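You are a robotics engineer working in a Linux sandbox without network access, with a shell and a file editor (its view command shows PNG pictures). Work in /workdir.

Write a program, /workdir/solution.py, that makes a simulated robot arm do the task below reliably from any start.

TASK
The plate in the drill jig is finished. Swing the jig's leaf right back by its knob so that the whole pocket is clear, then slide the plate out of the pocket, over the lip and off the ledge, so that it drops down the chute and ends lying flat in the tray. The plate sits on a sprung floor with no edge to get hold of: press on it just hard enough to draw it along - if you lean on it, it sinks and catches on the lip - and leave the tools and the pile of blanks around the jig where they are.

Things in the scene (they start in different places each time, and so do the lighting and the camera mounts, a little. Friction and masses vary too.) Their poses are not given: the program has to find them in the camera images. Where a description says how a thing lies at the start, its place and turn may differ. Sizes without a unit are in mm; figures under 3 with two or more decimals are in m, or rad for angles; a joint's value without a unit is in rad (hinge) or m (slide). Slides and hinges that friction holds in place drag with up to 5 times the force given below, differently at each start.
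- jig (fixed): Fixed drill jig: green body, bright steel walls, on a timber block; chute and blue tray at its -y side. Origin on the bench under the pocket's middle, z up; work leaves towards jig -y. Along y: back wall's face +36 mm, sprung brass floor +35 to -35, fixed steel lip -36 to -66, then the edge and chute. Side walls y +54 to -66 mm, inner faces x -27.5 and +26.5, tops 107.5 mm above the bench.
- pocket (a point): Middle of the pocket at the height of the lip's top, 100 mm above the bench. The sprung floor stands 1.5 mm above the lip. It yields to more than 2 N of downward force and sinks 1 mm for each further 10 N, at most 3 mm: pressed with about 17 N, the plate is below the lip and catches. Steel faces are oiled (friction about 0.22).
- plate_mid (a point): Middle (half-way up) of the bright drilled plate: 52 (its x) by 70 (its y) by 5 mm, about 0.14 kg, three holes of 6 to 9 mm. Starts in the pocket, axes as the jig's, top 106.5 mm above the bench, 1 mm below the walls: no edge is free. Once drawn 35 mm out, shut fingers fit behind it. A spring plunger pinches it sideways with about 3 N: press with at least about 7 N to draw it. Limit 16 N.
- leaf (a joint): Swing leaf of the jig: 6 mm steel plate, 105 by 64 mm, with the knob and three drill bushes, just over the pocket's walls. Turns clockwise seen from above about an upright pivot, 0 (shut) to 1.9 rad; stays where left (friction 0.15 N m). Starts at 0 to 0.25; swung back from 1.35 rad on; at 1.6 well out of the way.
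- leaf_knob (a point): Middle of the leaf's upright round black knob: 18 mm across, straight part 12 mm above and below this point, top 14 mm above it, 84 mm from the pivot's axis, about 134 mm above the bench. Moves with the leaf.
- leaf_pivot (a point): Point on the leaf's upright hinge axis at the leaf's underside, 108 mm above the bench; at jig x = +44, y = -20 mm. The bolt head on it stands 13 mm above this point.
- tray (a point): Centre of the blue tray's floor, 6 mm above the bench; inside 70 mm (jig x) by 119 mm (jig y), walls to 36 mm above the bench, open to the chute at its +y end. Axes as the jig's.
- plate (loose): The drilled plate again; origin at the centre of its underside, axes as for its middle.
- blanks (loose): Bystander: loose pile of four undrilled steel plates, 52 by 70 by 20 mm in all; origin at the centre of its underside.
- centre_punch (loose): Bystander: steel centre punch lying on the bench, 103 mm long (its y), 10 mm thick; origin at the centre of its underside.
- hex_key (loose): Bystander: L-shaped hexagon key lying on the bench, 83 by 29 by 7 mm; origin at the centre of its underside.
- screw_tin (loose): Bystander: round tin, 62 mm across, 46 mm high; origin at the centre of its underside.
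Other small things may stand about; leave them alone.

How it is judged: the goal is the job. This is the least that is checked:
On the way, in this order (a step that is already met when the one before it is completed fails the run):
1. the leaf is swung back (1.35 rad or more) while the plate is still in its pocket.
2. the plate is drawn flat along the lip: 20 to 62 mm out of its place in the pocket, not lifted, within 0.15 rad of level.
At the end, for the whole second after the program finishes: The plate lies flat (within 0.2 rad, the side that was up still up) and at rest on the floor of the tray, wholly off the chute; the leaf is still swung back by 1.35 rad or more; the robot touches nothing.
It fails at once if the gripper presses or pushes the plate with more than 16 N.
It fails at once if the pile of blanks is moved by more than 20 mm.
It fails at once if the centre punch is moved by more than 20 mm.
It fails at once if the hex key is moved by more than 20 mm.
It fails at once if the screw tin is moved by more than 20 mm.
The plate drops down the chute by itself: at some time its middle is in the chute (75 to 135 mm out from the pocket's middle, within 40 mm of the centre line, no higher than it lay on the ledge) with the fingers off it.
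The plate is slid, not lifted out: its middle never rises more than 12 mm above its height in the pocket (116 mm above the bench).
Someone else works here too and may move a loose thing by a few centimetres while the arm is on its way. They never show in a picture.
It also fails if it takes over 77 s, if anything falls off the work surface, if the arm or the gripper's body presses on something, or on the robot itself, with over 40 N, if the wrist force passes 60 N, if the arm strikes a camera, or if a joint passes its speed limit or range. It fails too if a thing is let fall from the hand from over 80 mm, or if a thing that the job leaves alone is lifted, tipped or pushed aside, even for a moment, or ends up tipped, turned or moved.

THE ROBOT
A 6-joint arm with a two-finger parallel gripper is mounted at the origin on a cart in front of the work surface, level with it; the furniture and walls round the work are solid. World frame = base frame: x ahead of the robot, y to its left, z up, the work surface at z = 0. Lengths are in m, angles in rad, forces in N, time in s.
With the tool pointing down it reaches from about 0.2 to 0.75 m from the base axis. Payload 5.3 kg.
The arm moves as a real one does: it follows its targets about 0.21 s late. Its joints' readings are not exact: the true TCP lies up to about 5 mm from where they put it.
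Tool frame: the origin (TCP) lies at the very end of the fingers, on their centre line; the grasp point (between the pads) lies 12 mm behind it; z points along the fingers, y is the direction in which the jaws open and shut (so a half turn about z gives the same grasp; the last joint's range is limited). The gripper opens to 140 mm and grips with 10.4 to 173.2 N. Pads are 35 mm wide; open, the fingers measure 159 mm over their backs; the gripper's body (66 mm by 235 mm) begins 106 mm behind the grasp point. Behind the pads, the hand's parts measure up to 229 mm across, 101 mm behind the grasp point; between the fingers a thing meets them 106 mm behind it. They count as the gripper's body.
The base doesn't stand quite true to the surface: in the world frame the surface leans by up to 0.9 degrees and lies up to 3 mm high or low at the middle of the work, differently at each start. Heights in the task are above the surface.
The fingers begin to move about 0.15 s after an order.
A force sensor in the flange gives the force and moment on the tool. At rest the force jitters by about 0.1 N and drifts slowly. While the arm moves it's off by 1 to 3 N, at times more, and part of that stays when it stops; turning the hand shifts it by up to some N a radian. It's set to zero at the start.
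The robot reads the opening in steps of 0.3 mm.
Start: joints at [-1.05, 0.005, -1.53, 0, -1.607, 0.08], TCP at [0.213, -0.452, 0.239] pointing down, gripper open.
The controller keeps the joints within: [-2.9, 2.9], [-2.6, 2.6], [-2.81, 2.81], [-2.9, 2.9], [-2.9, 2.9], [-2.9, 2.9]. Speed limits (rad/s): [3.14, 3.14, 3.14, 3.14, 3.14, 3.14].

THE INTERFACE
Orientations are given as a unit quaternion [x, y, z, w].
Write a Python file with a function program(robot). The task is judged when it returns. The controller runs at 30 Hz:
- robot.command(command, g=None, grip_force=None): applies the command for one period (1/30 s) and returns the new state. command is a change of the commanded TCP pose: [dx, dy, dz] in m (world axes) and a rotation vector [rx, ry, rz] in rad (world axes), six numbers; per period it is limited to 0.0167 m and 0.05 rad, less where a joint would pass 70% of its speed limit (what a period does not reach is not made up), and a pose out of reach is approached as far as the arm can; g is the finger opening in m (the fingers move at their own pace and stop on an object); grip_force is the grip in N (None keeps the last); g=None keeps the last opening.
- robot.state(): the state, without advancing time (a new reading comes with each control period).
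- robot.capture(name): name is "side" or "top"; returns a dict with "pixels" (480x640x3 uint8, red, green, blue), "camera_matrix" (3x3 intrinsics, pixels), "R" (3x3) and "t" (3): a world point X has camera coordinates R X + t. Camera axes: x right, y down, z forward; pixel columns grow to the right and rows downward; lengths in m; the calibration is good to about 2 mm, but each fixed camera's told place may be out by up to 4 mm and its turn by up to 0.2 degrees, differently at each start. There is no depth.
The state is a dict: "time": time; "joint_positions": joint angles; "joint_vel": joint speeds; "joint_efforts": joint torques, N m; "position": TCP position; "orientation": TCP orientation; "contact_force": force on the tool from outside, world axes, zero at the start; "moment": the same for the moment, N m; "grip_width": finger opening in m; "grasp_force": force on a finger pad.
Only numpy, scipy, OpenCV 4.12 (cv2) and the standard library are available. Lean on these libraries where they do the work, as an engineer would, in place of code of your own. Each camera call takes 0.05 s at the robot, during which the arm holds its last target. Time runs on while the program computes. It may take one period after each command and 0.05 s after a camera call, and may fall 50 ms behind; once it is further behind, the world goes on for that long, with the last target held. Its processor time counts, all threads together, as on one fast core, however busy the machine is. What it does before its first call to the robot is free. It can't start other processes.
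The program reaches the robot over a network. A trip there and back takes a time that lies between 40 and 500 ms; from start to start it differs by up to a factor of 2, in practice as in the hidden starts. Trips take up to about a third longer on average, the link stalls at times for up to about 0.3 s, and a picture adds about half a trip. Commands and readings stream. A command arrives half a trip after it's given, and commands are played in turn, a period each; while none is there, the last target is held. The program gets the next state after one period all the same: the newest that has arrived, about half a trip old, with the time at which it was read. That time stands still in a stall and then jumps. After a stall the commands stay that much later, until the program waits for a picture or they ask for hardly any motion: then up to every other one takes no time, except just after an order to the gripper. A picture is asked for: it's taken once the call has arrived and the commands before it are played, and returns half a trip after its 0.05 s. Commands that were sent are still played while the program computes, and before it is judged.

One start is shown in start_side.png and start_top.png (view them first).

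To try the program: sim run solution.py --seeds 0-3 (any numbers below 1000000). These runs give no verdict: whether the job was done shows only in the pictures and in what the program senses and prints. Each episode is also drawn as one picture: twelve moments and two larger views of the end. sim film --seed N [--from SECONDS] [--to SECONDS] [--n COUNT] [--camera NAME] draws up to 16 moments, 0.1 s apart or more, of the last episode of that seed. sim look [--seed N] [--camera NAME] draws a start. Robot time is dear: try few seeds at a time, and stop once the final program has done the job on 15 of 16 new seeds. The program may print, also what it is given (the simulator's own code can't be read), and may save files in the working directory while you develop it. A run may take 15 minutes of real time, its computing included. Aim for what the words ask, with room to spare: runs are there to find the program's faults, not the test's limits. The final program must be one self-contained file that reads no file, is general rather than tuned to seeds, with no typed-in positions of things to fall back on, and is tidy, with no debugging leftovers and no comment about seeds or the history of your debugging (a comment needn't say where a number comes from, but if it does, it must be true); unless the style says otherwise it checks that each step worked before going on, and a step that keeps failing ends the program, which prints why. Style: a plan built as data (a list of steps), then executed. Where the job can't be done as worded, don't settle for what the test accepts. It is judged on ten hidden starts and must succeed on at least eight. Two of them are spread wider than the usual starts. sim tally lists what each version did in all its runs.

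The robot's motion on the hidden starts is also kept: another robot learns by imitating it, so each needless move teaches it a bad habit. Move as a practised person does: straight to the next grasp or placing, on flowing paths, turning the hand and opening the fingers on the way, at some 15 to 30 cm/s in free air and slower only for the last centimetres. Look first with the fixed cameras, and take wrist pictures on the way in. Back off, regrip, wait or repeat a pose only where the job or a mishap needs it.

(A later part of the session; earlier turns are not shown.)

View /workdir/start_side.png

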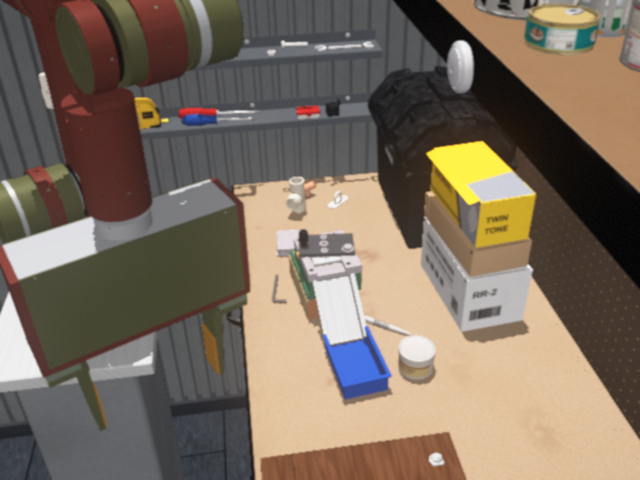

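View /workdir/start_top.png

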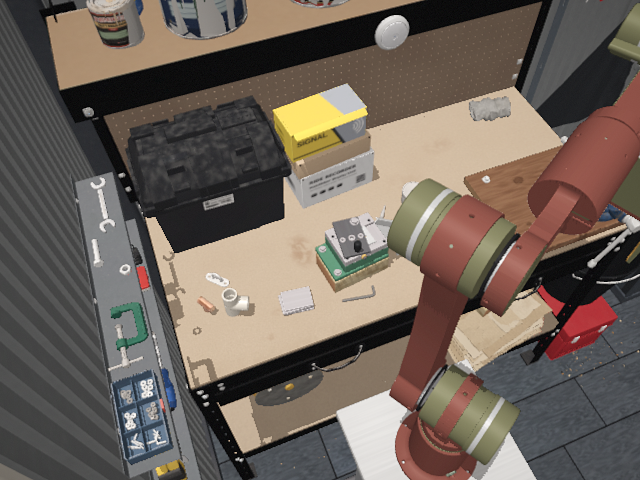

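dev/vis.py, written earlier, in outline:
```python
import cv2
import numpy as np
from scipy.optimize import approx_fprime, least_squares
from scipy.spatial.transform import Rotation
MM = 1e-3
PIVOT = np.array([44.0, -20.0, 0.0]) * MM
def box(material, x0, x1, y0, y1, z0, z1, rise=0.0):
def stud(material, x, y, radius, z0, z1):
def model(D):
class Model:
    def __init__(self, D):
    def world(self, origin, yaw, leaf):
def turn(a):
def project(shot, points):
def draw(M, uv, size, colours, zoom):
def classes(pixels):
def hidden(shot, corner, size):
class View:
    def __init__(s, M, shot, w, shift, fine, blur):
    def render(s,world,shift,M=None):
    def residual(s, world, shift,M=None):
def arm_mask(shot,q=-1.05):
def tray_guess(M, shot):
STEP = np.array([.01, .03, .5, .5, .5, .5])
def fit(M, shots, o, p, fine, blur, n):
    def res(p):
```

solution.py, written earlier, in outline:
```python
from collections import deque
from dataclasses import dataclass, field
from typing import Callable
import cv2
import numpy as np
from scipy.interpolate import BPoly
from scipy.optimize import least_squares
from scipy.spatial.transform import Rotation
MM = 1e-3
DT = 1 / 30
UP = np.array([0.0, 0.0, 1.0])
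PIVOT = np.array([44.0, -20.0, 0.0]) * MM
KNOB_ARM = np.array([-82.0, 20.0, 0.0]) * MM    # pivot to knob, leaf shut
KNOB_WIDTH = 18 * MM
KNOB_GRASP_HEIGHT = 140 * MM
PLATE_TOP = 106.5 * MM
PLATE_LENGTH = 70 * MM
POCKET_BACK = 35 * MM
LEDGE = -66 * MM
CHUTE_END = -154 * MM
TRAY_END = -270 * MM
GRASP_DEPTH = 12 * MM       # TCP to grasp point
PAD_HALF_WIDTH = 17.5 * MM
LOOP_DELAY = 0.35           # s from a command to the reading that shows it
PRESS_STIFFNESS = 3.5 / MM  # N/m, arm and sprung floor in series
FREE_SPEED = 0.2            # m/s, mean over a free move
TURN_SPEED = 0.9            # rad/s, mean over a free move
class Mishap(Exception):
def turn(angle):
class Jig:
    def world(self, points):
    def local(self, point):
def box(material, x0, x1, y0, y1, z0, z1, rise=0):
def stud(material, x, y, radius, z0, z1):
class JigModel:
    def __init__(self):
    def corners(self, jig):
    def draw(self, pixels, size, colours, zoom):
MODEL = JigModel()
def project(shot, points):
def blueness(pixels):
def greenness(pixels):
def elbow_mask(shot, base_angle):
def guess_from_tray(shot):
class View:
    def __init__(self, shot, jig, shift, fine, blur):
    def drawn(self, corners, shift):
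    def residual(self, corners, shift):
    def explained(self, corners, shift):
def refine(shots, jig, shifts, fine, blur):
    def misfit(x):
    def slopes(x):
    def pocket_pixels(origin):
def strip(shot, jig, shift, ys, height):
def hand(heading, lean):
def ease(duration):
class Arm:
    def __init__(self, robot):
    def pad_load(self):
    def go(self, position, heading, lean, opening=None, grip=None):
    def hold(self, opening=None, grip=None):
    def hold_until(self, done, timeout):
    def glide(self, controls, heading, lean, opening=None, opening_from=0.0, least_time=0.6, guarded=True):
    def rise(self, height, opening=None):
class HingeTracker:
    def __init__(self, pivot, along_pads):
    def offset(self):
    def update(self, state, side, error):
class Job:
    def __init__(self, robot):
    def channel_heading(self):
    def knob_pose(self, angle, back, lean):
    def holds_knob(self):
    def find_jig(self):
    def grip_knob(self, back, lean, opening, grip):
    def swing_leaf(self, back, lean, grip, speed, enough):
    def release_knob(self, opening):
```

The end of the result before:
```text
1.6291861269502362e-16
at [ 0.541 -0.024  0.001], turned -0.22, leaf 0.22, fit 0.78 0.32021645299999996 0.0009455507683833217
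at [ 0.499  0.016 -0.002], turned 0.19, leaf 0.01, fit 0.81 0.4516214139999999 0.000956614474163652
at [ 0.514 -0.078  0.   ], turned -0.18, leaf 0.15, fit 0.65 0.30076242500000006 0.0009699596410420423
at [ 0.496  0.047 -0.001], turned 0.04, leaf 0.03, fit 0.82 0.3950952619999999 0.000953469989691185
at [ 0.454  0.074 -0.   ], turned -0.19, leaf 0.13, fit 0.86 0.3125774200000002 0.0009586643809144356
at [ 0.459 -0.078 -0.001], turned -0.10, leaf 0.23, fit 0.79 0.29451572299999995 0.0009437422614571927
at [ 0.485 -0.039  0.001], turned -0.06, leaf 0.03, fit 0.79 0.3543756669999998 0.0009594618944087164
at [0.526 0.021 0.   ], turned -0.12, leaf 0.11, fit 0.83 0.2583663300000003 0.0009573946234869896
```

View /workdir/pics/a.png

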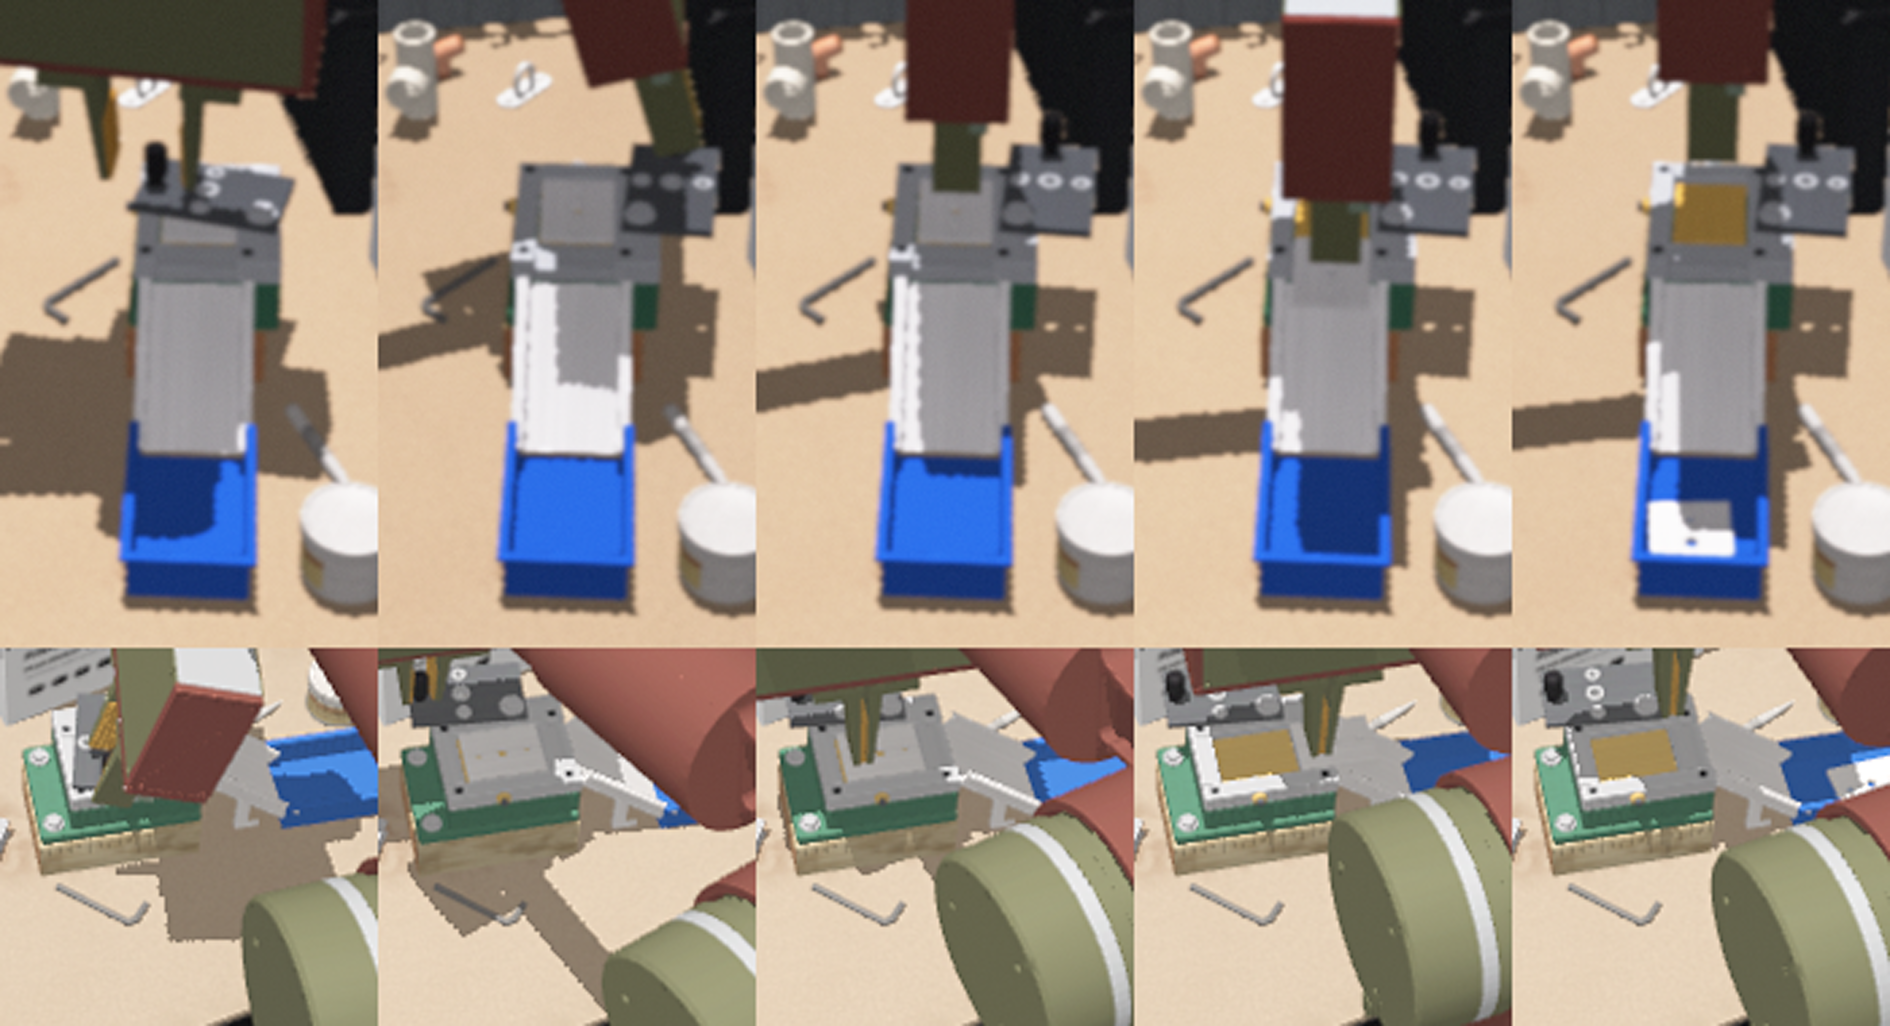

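```bash
cd /workdir; cat solution.py dev/wrap.py > dev/logged.py; sim run dev/logged.py --seeds 0-1; python3 dev/pl.py data/log_541_176.pkl; cp pics/plot.png pics/a.png;python3 dev/pl.py data/log_541_176.pkl draw;cp pics/plot.png pics/b.png; python3 dev/pl.py data/log_49*.pkl draw
```

View /workdir/pics/a.png

View /workdir/pics/b.png

View /workdir/pics/plot.png

```text
seed 0: ran (16.7 s, 0.26 s of it while the program computed)
  peaks (forces smoothed over 0.04 s; joint_speed as a share of its limit): {'wrist_N': 19.6, 'joint_speed': 0.58}
  printed:
    find the jig: at [ 0.541 -0.024  0.001], turned -0.22, leaf 0.22, fit 0.78
    swing the leaf back: hinge felt [4.8 1.1] mm from where it was seen
    draw the plate: pressed with 7.7 to 9.8 N
    stopped at 'check the tray': the plate is not lying in the tray
    data/log_541_176.pkl roll 0.014
seed 1: ran (15.52 s, 0.39 s of it while the program computed)
  peaks (forces smoothed over 0.04 s; joint_speed as a share of its limit): {'wrist_N': 20.76, 'joint_speed': 0.56}
  printed:
    find the jig: at [ 0.499  0.016 -0.002], turned 0.19, leaf 0.01, fit 0.81
    swing the leaf back: hinge felt [ 4. -1.] mm from where it was seen
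    draw the plate: pressed with 8.2 to 11.2 N
    check the tray: the plate lies 38 mm clear of the chute
    data/log_498_215.pkl roll -0.014
seed 0 drawn, picture: /workdir/pics/film_12_0.png
seed 1 drawn, picture: /workdir/pics/film_12_1.png
2 run
```

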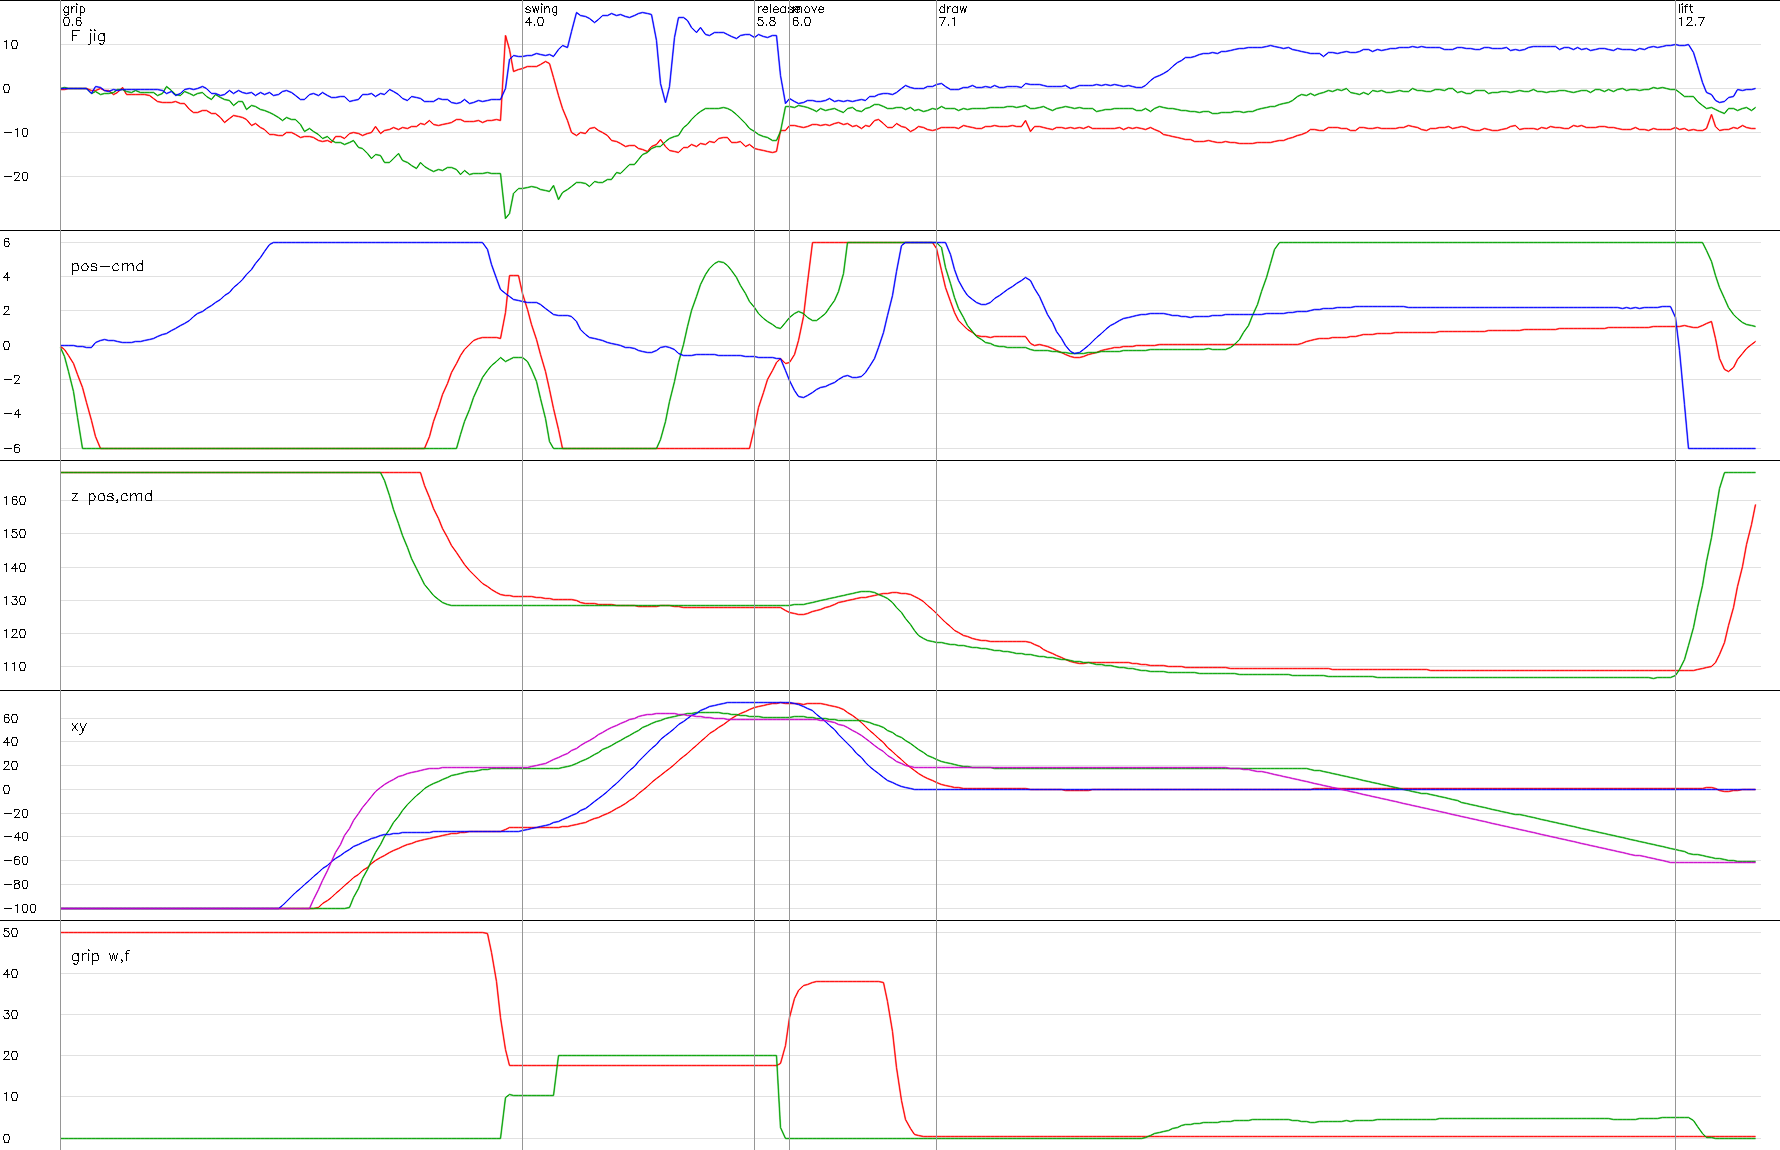

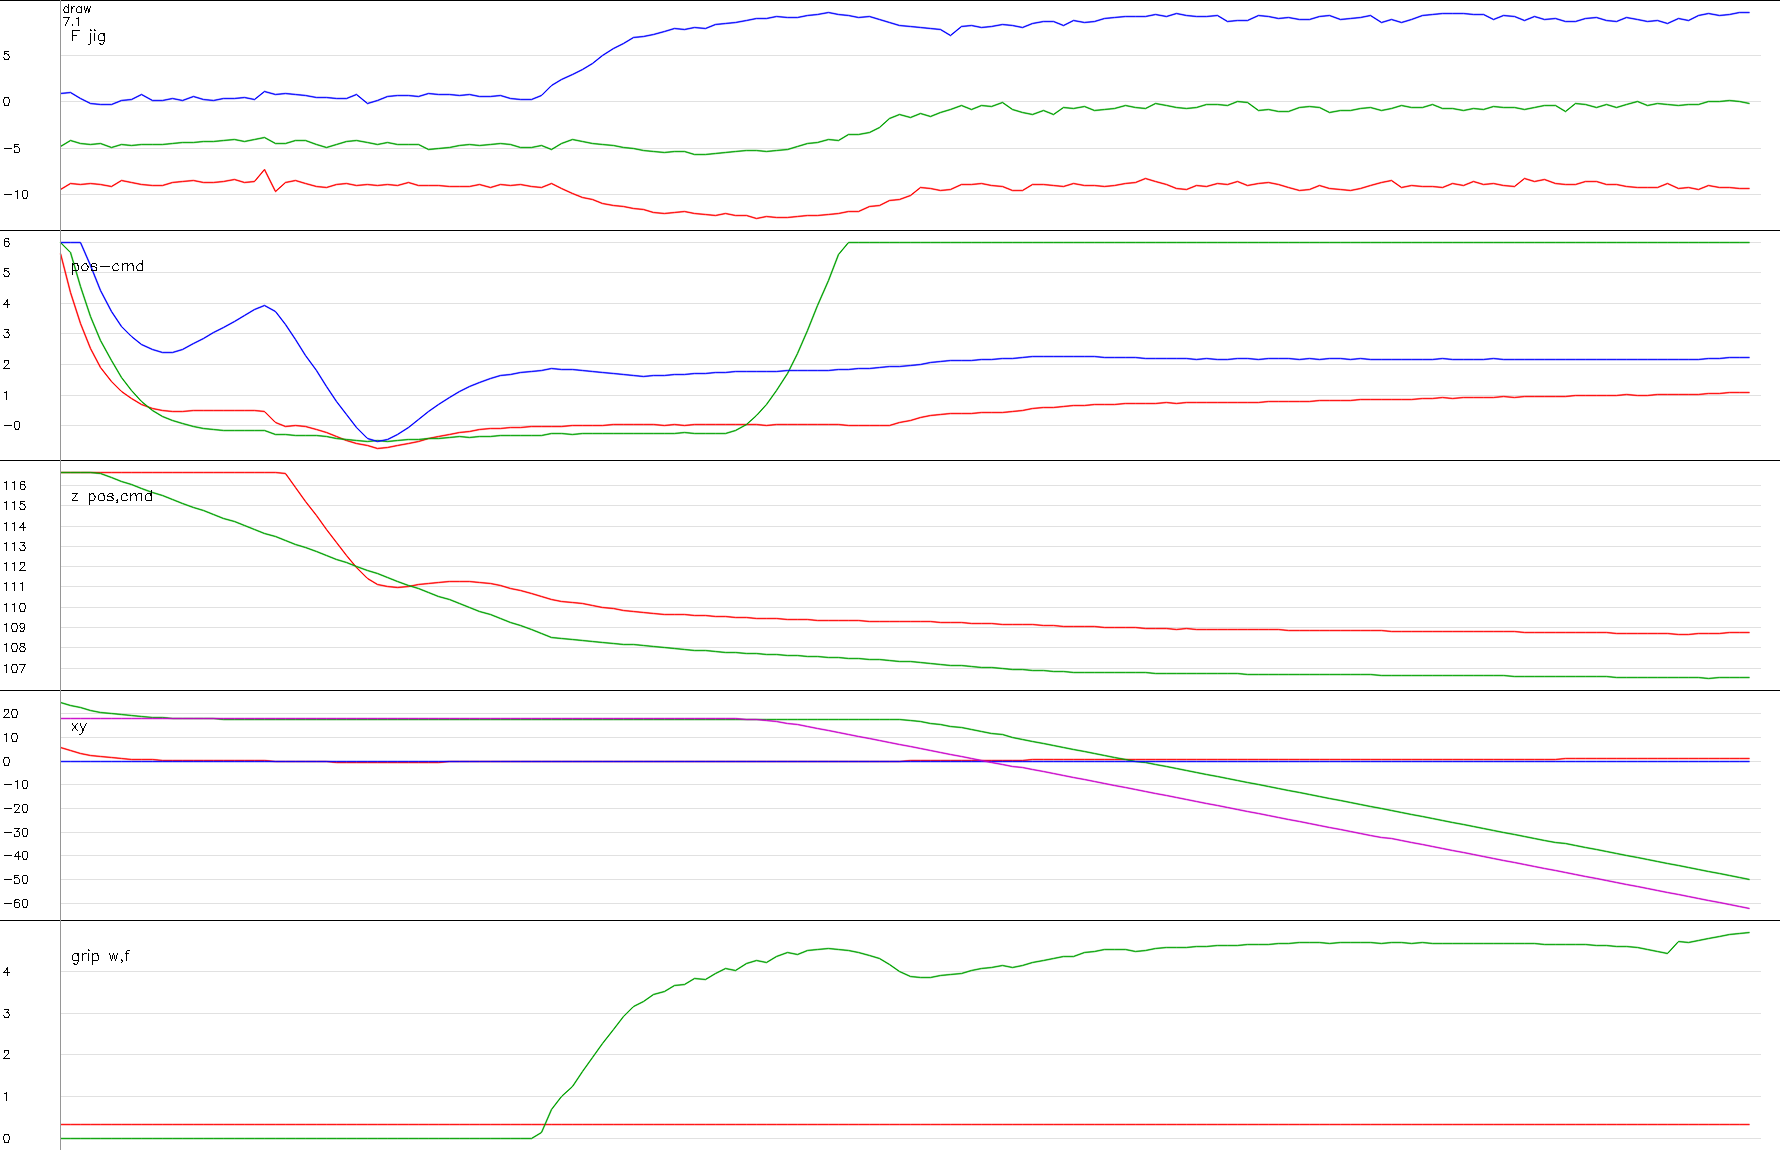

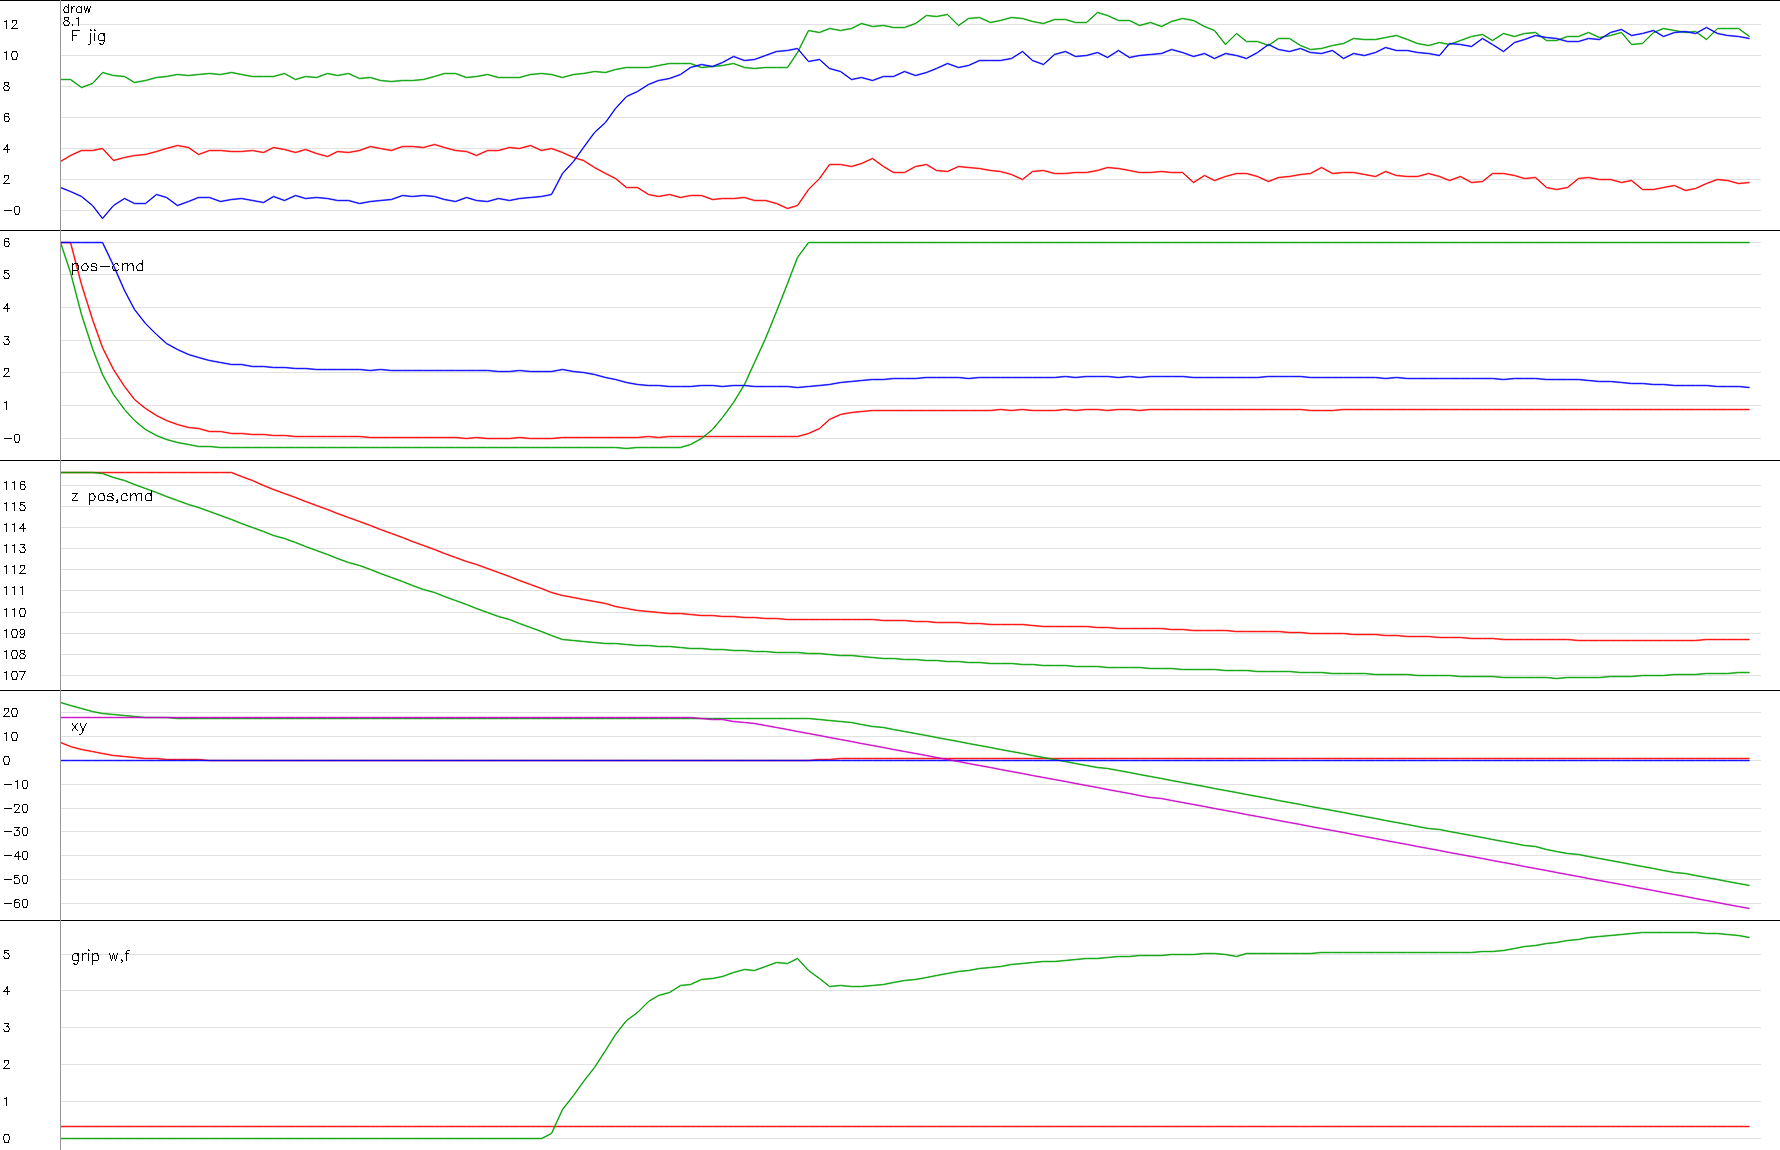

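```bash
cd /workdir; cat > dev/fin.py <<'E'
import sys,pickle,cv2,numpy as np
sys.path.insert(0,'.')
from solution import *
T=[]
for f in sys.argv[1:]:
    L=pickle.load(open(f,'rb'));j=Jig(*L['seen']);c=L['pics'][-1]
    u=project(c,j.world([0,-.1,.06]))[0].astype(int)
    T.append(cv2.resize(cv2.getRectSubPix(c['pixels'],(150,220),(float(u[0]),float(u[1]-10)))[...,::-1],None,fx=3,fy=3,interpolation=cv2.INTER_CUBIC))
while len(T)%4:T.append(T[0]*0)
cv2.imwrite('pics/fin.png',np.vstack([np.hstack(T[i:i+4]) for i in range(0,len(T),4)]))
E
python3 dev/fin.py data/log_541_176.pkl data/log_498_215.pkl
cat > dev/tab.py <<'E'
import sys,pickle,numpy as np
from vis import turn
np.set_printoptions(suppress=True,precision=2,linewidth=200)
L=pickle.load(open(sys.argv[1],'rb'));R=turn(L['yaw']);log=[l for l in L['log'] if l['tag'] in('draw','lift')]
k=next(i for i,l in enumerate(log) if l['grasp_force']>0)
F0=np.mean([l['contact_force'] for l in log[max(k-12,0):k-1]],0)
for l in log[k-2::int(sys.argv[2])]:
    F=(l['contact_force']-F0)@R;print(round(l['time'],2),(l['position']-L['o'])@R*1e3,F,round(2*l['grasp_force'],1),round(np.hypot(*F[:2])/max(2*l['grasp_force'],.1),2))
E
python3 dev/tab.py data/log_541_176.pkl 4;python3 dev/tab.py data/log_498_215.pkl 4
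```

View /workdir/pics/fin.png

```text
8.62 [ -0.05  17.68 110.82] [ 0.11 -0.2  -0.33] 0.0 2.28
8.76 [ -0.01  17.76 110.3 ] [-0.32  0.3   1.76] 2.0 0.22
8.89 [  0.03  17.75 110.  ] [-1.92  0.2   4.34] 4.5 0.43
9.03 [  0.03  17.76 109.73] [-2.59 -0.53  6.37] 6.6 0.4
9.16 [  0.02  17.78 109.62] [-2.83 -0.57  7.14] 7.4 0.39
9.29 [  0.04  17.76 109.54] [-2.98 -0.73  7.76] 8.1 0.38
9.43 [  0.02  17.77 109.44] [-3.33 -0.63  8.34] 8.4 0.4
9.56 [  0.04  17.77 109.38] [-3.27  0.24  8.67] 9.0 0.36
9.69 [  0.03  17.75 109.33] [-2.79  1.18  8.69] 9.0 0.34
9.82 [  0.02  17.7  109.3 ] [-1.61  2.96  7.96] 8.3 0.4
9.96 [  0.33  16.12 109.27] [-0.31  3.15  7.28] 7.7 0.41
10.09 [  0.41  13.41 109.21] [0.08 3.93 7.56] 8.0 0.49
10.22 [  0.48  10.21 109.14] [-0.56  3.89  7.55] 8.2 0.48
10.36 [  0.61   6.61 109.09] [0.06 3.41 8.06] 8.6 0.4
10.49 [  0.7    3.35 109.04] [0.04 3.83 8.07] 8.9 0.43
10.62 [  0.74   0.08 108.98] [0.3  4.08 8.52] 9.0 0.46
10.76 [  0.74  -3.1  108.92] [-0.34  4.17  8.84] 9.2 0.46
10.89 [  0.76  -6.41 108.89] [0.2  4.46 8.64] 9.2 0.48
11.03 [  0.76  -9.82 108.88] [0.2  3.86 8.61] 9.3 0.42
11.16 [  0.8  -13.3  108.86] [-0.53  4.17  8.2 ] 9.4 0.45
11.29 [  0.83 -16.63 108.85] [-0.41  3.76  8.28] 9.4 0.4
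11.43 [  0.86 -19.96 108.83] [0.31 3.79 7.94] 9.4 0.41
11.56 [  0.88 -23.29 108.81] [-0.1   4.13  8.69] 9.4 0.44
11.69 [  0.92 -26.62 108.8 ] [0.02 3.83 8.86] 9.4 0.41
11.82 [  0.94 -29.95 108.79] [-0.    4.15  8.67] 9.3 0.44
11.96 [  0.95 -33.29 108.76] [0.7  4.36 8.19] 9.3 0.47
12.09 [  0.98 -36.63 108.74] [0.41 4.49 8.39] 9.3 0.49
12.22 [  1.01 -39.98 108.72] [-0.14  4.4   8.41] 9.2 0.48
12.36 [  1.02 -43.36 108.68] [0.18 4.4  7.82] 8.9 0.5
12.49 [  1.06 -46.65 108.71] [0.02 4.83 8.91] 9.6 0.5
12.62 [  1.09 -49.95 108.73] [-0.27  4.52  9.  ] 9.9 0.46
12.76 [  1.09 -53.65 108.77] [-0.54  2.9   9.18] 9.9 0.3
12.89 [  1.25 -56.49 109.54] [-0.12  0.27 -1.48] 0.0 2.94
13.03 [ -1.45 -59.29 117.33] [-0.29 -0.83 -3.59] 0.0 8.8
13.16 [ -0.5  -60.67 140.3 ] [ 0.57  0.11 -1.05] 0.0 5.75
9.55 [ -0.    17.72 111.31] [0.22 0.12 0.1 ] 0.0 2.48
9.68 [  0.02  17.71 110.71] [-0.53  0.11  2.39] 2.3 0.23
9.82 [  0.04  17.72 110.28] [-1.93  0.46  5.8 ] 5.6 0.35
9.95 [  0.03  17.72 109.98] [-3.04  0.68  7.63] 7.7 0.4
10.08 [  0.05  17.72 109.86] [-2.98  0.58  8.63] 8.6 0.35
10.22 [  0.04  17.71 109.76] [-3.1   0.57  8.89] 9.2 0.34
10.35 [  0.05  17.72 109.67] [-3.83  0.55  9.55] 9.5 0.41
10.48 [  0.57  16.86 109.65] [-0.98  3.08  8.41] 8.2 0.39
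10.62 [  0.86  14.45 109.65] [-0.64  3.23  7.62] 8.3 0.4
10.75 [  0.86  11.4  109.57] [-1.13  3.39  7.96] 8.6 0.41
10.88 [  0.85   8.13 109.49] [-1.1   3.28  8.48] 9.0 0.38
11.02 [  0.87   4.81 109.43] [-1.46  3.59  8.9 ] 9.3 0.41
11.15 [  0.86   1.47 109.34] [-1.42  3.37  8.64] 9.6 0.38
11.28 [  0.87  -1.88 109.29] [-1.54  3.44  9.22] 9.7 0.39
11.42 [  0.87  -5.2  109.24] [-1.37  3.6   9.12] 9.9 0.39
11.55 [  0.88  -8.52 109.19] [-1.55  3.52  9.64] 10.0 0.39
11.68 [  0.87 -11.84 109.12] [-2.05  2.95  9.07] 10.0 0.36
11.82 [  0.87 -15.26 109.07] [-1.78  2.24  9.41] 10.0 0.28
11.95 [  0.88 -18.58 109.02] [-1.63  1.99  9.7 ] 10.0 0.26
12.08 [  0.88 -21.87 108.96] [-1.51  2.08  9.06] 10.1 0.25
12.22 [  0.87 -25.13 108.88] [-1.43  2.47  9.73] 10.1 0.28
12.35 [  0.86 -28.4  108.83] [-1.58  1.97  9.36] 10.1 0.25
12.48 [  0.87 -31.63 108.76] [-2.14  2.56  9.81] 10.1 0.33
12.62 [  0.88 -34.87 108.71] [-1.68  2.55 10.07] 10.3 0.3
12.75 [  0.87 -38.09 108.68] [-2.64  2.3  10.32] 10.7 0.33
12.88 [  0.88 -41.29 108.65] [-1.95  2.51 10.29] 11.0 0.29
13.02 [  0.88 -44.48 108.65] [-2.58  2.12 10.69] 11.1 0.3
13.15 [  0.88 -47.68 108.67] [-2.67  2.79 10.78] 11.2 0.35
13.28 [  0.88 -50.86 108.68] [-2.04  3.09 10.5 ] 11.1 0.33
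13.42 [  0.88 -54.03 108.68] [-2.74  2.39  9.93] 10.6 0.34
13.55 [  1.11 -57.13 108.29] [0.85 0.59 0.55] 1.3 0.77
13.68 [  0.13 -58.86 112.19] [ 0.59 -0.64 -2.06] 0.4 2.39
13.82 [ -0.65 -59.94 125.45] [ 0.83 -1.23 -3.65] 0.0 14.88
13.94 [ -0.18 -60.71 147.09] [ 0.35  0.08 -1.18] 0.0 3.63
```

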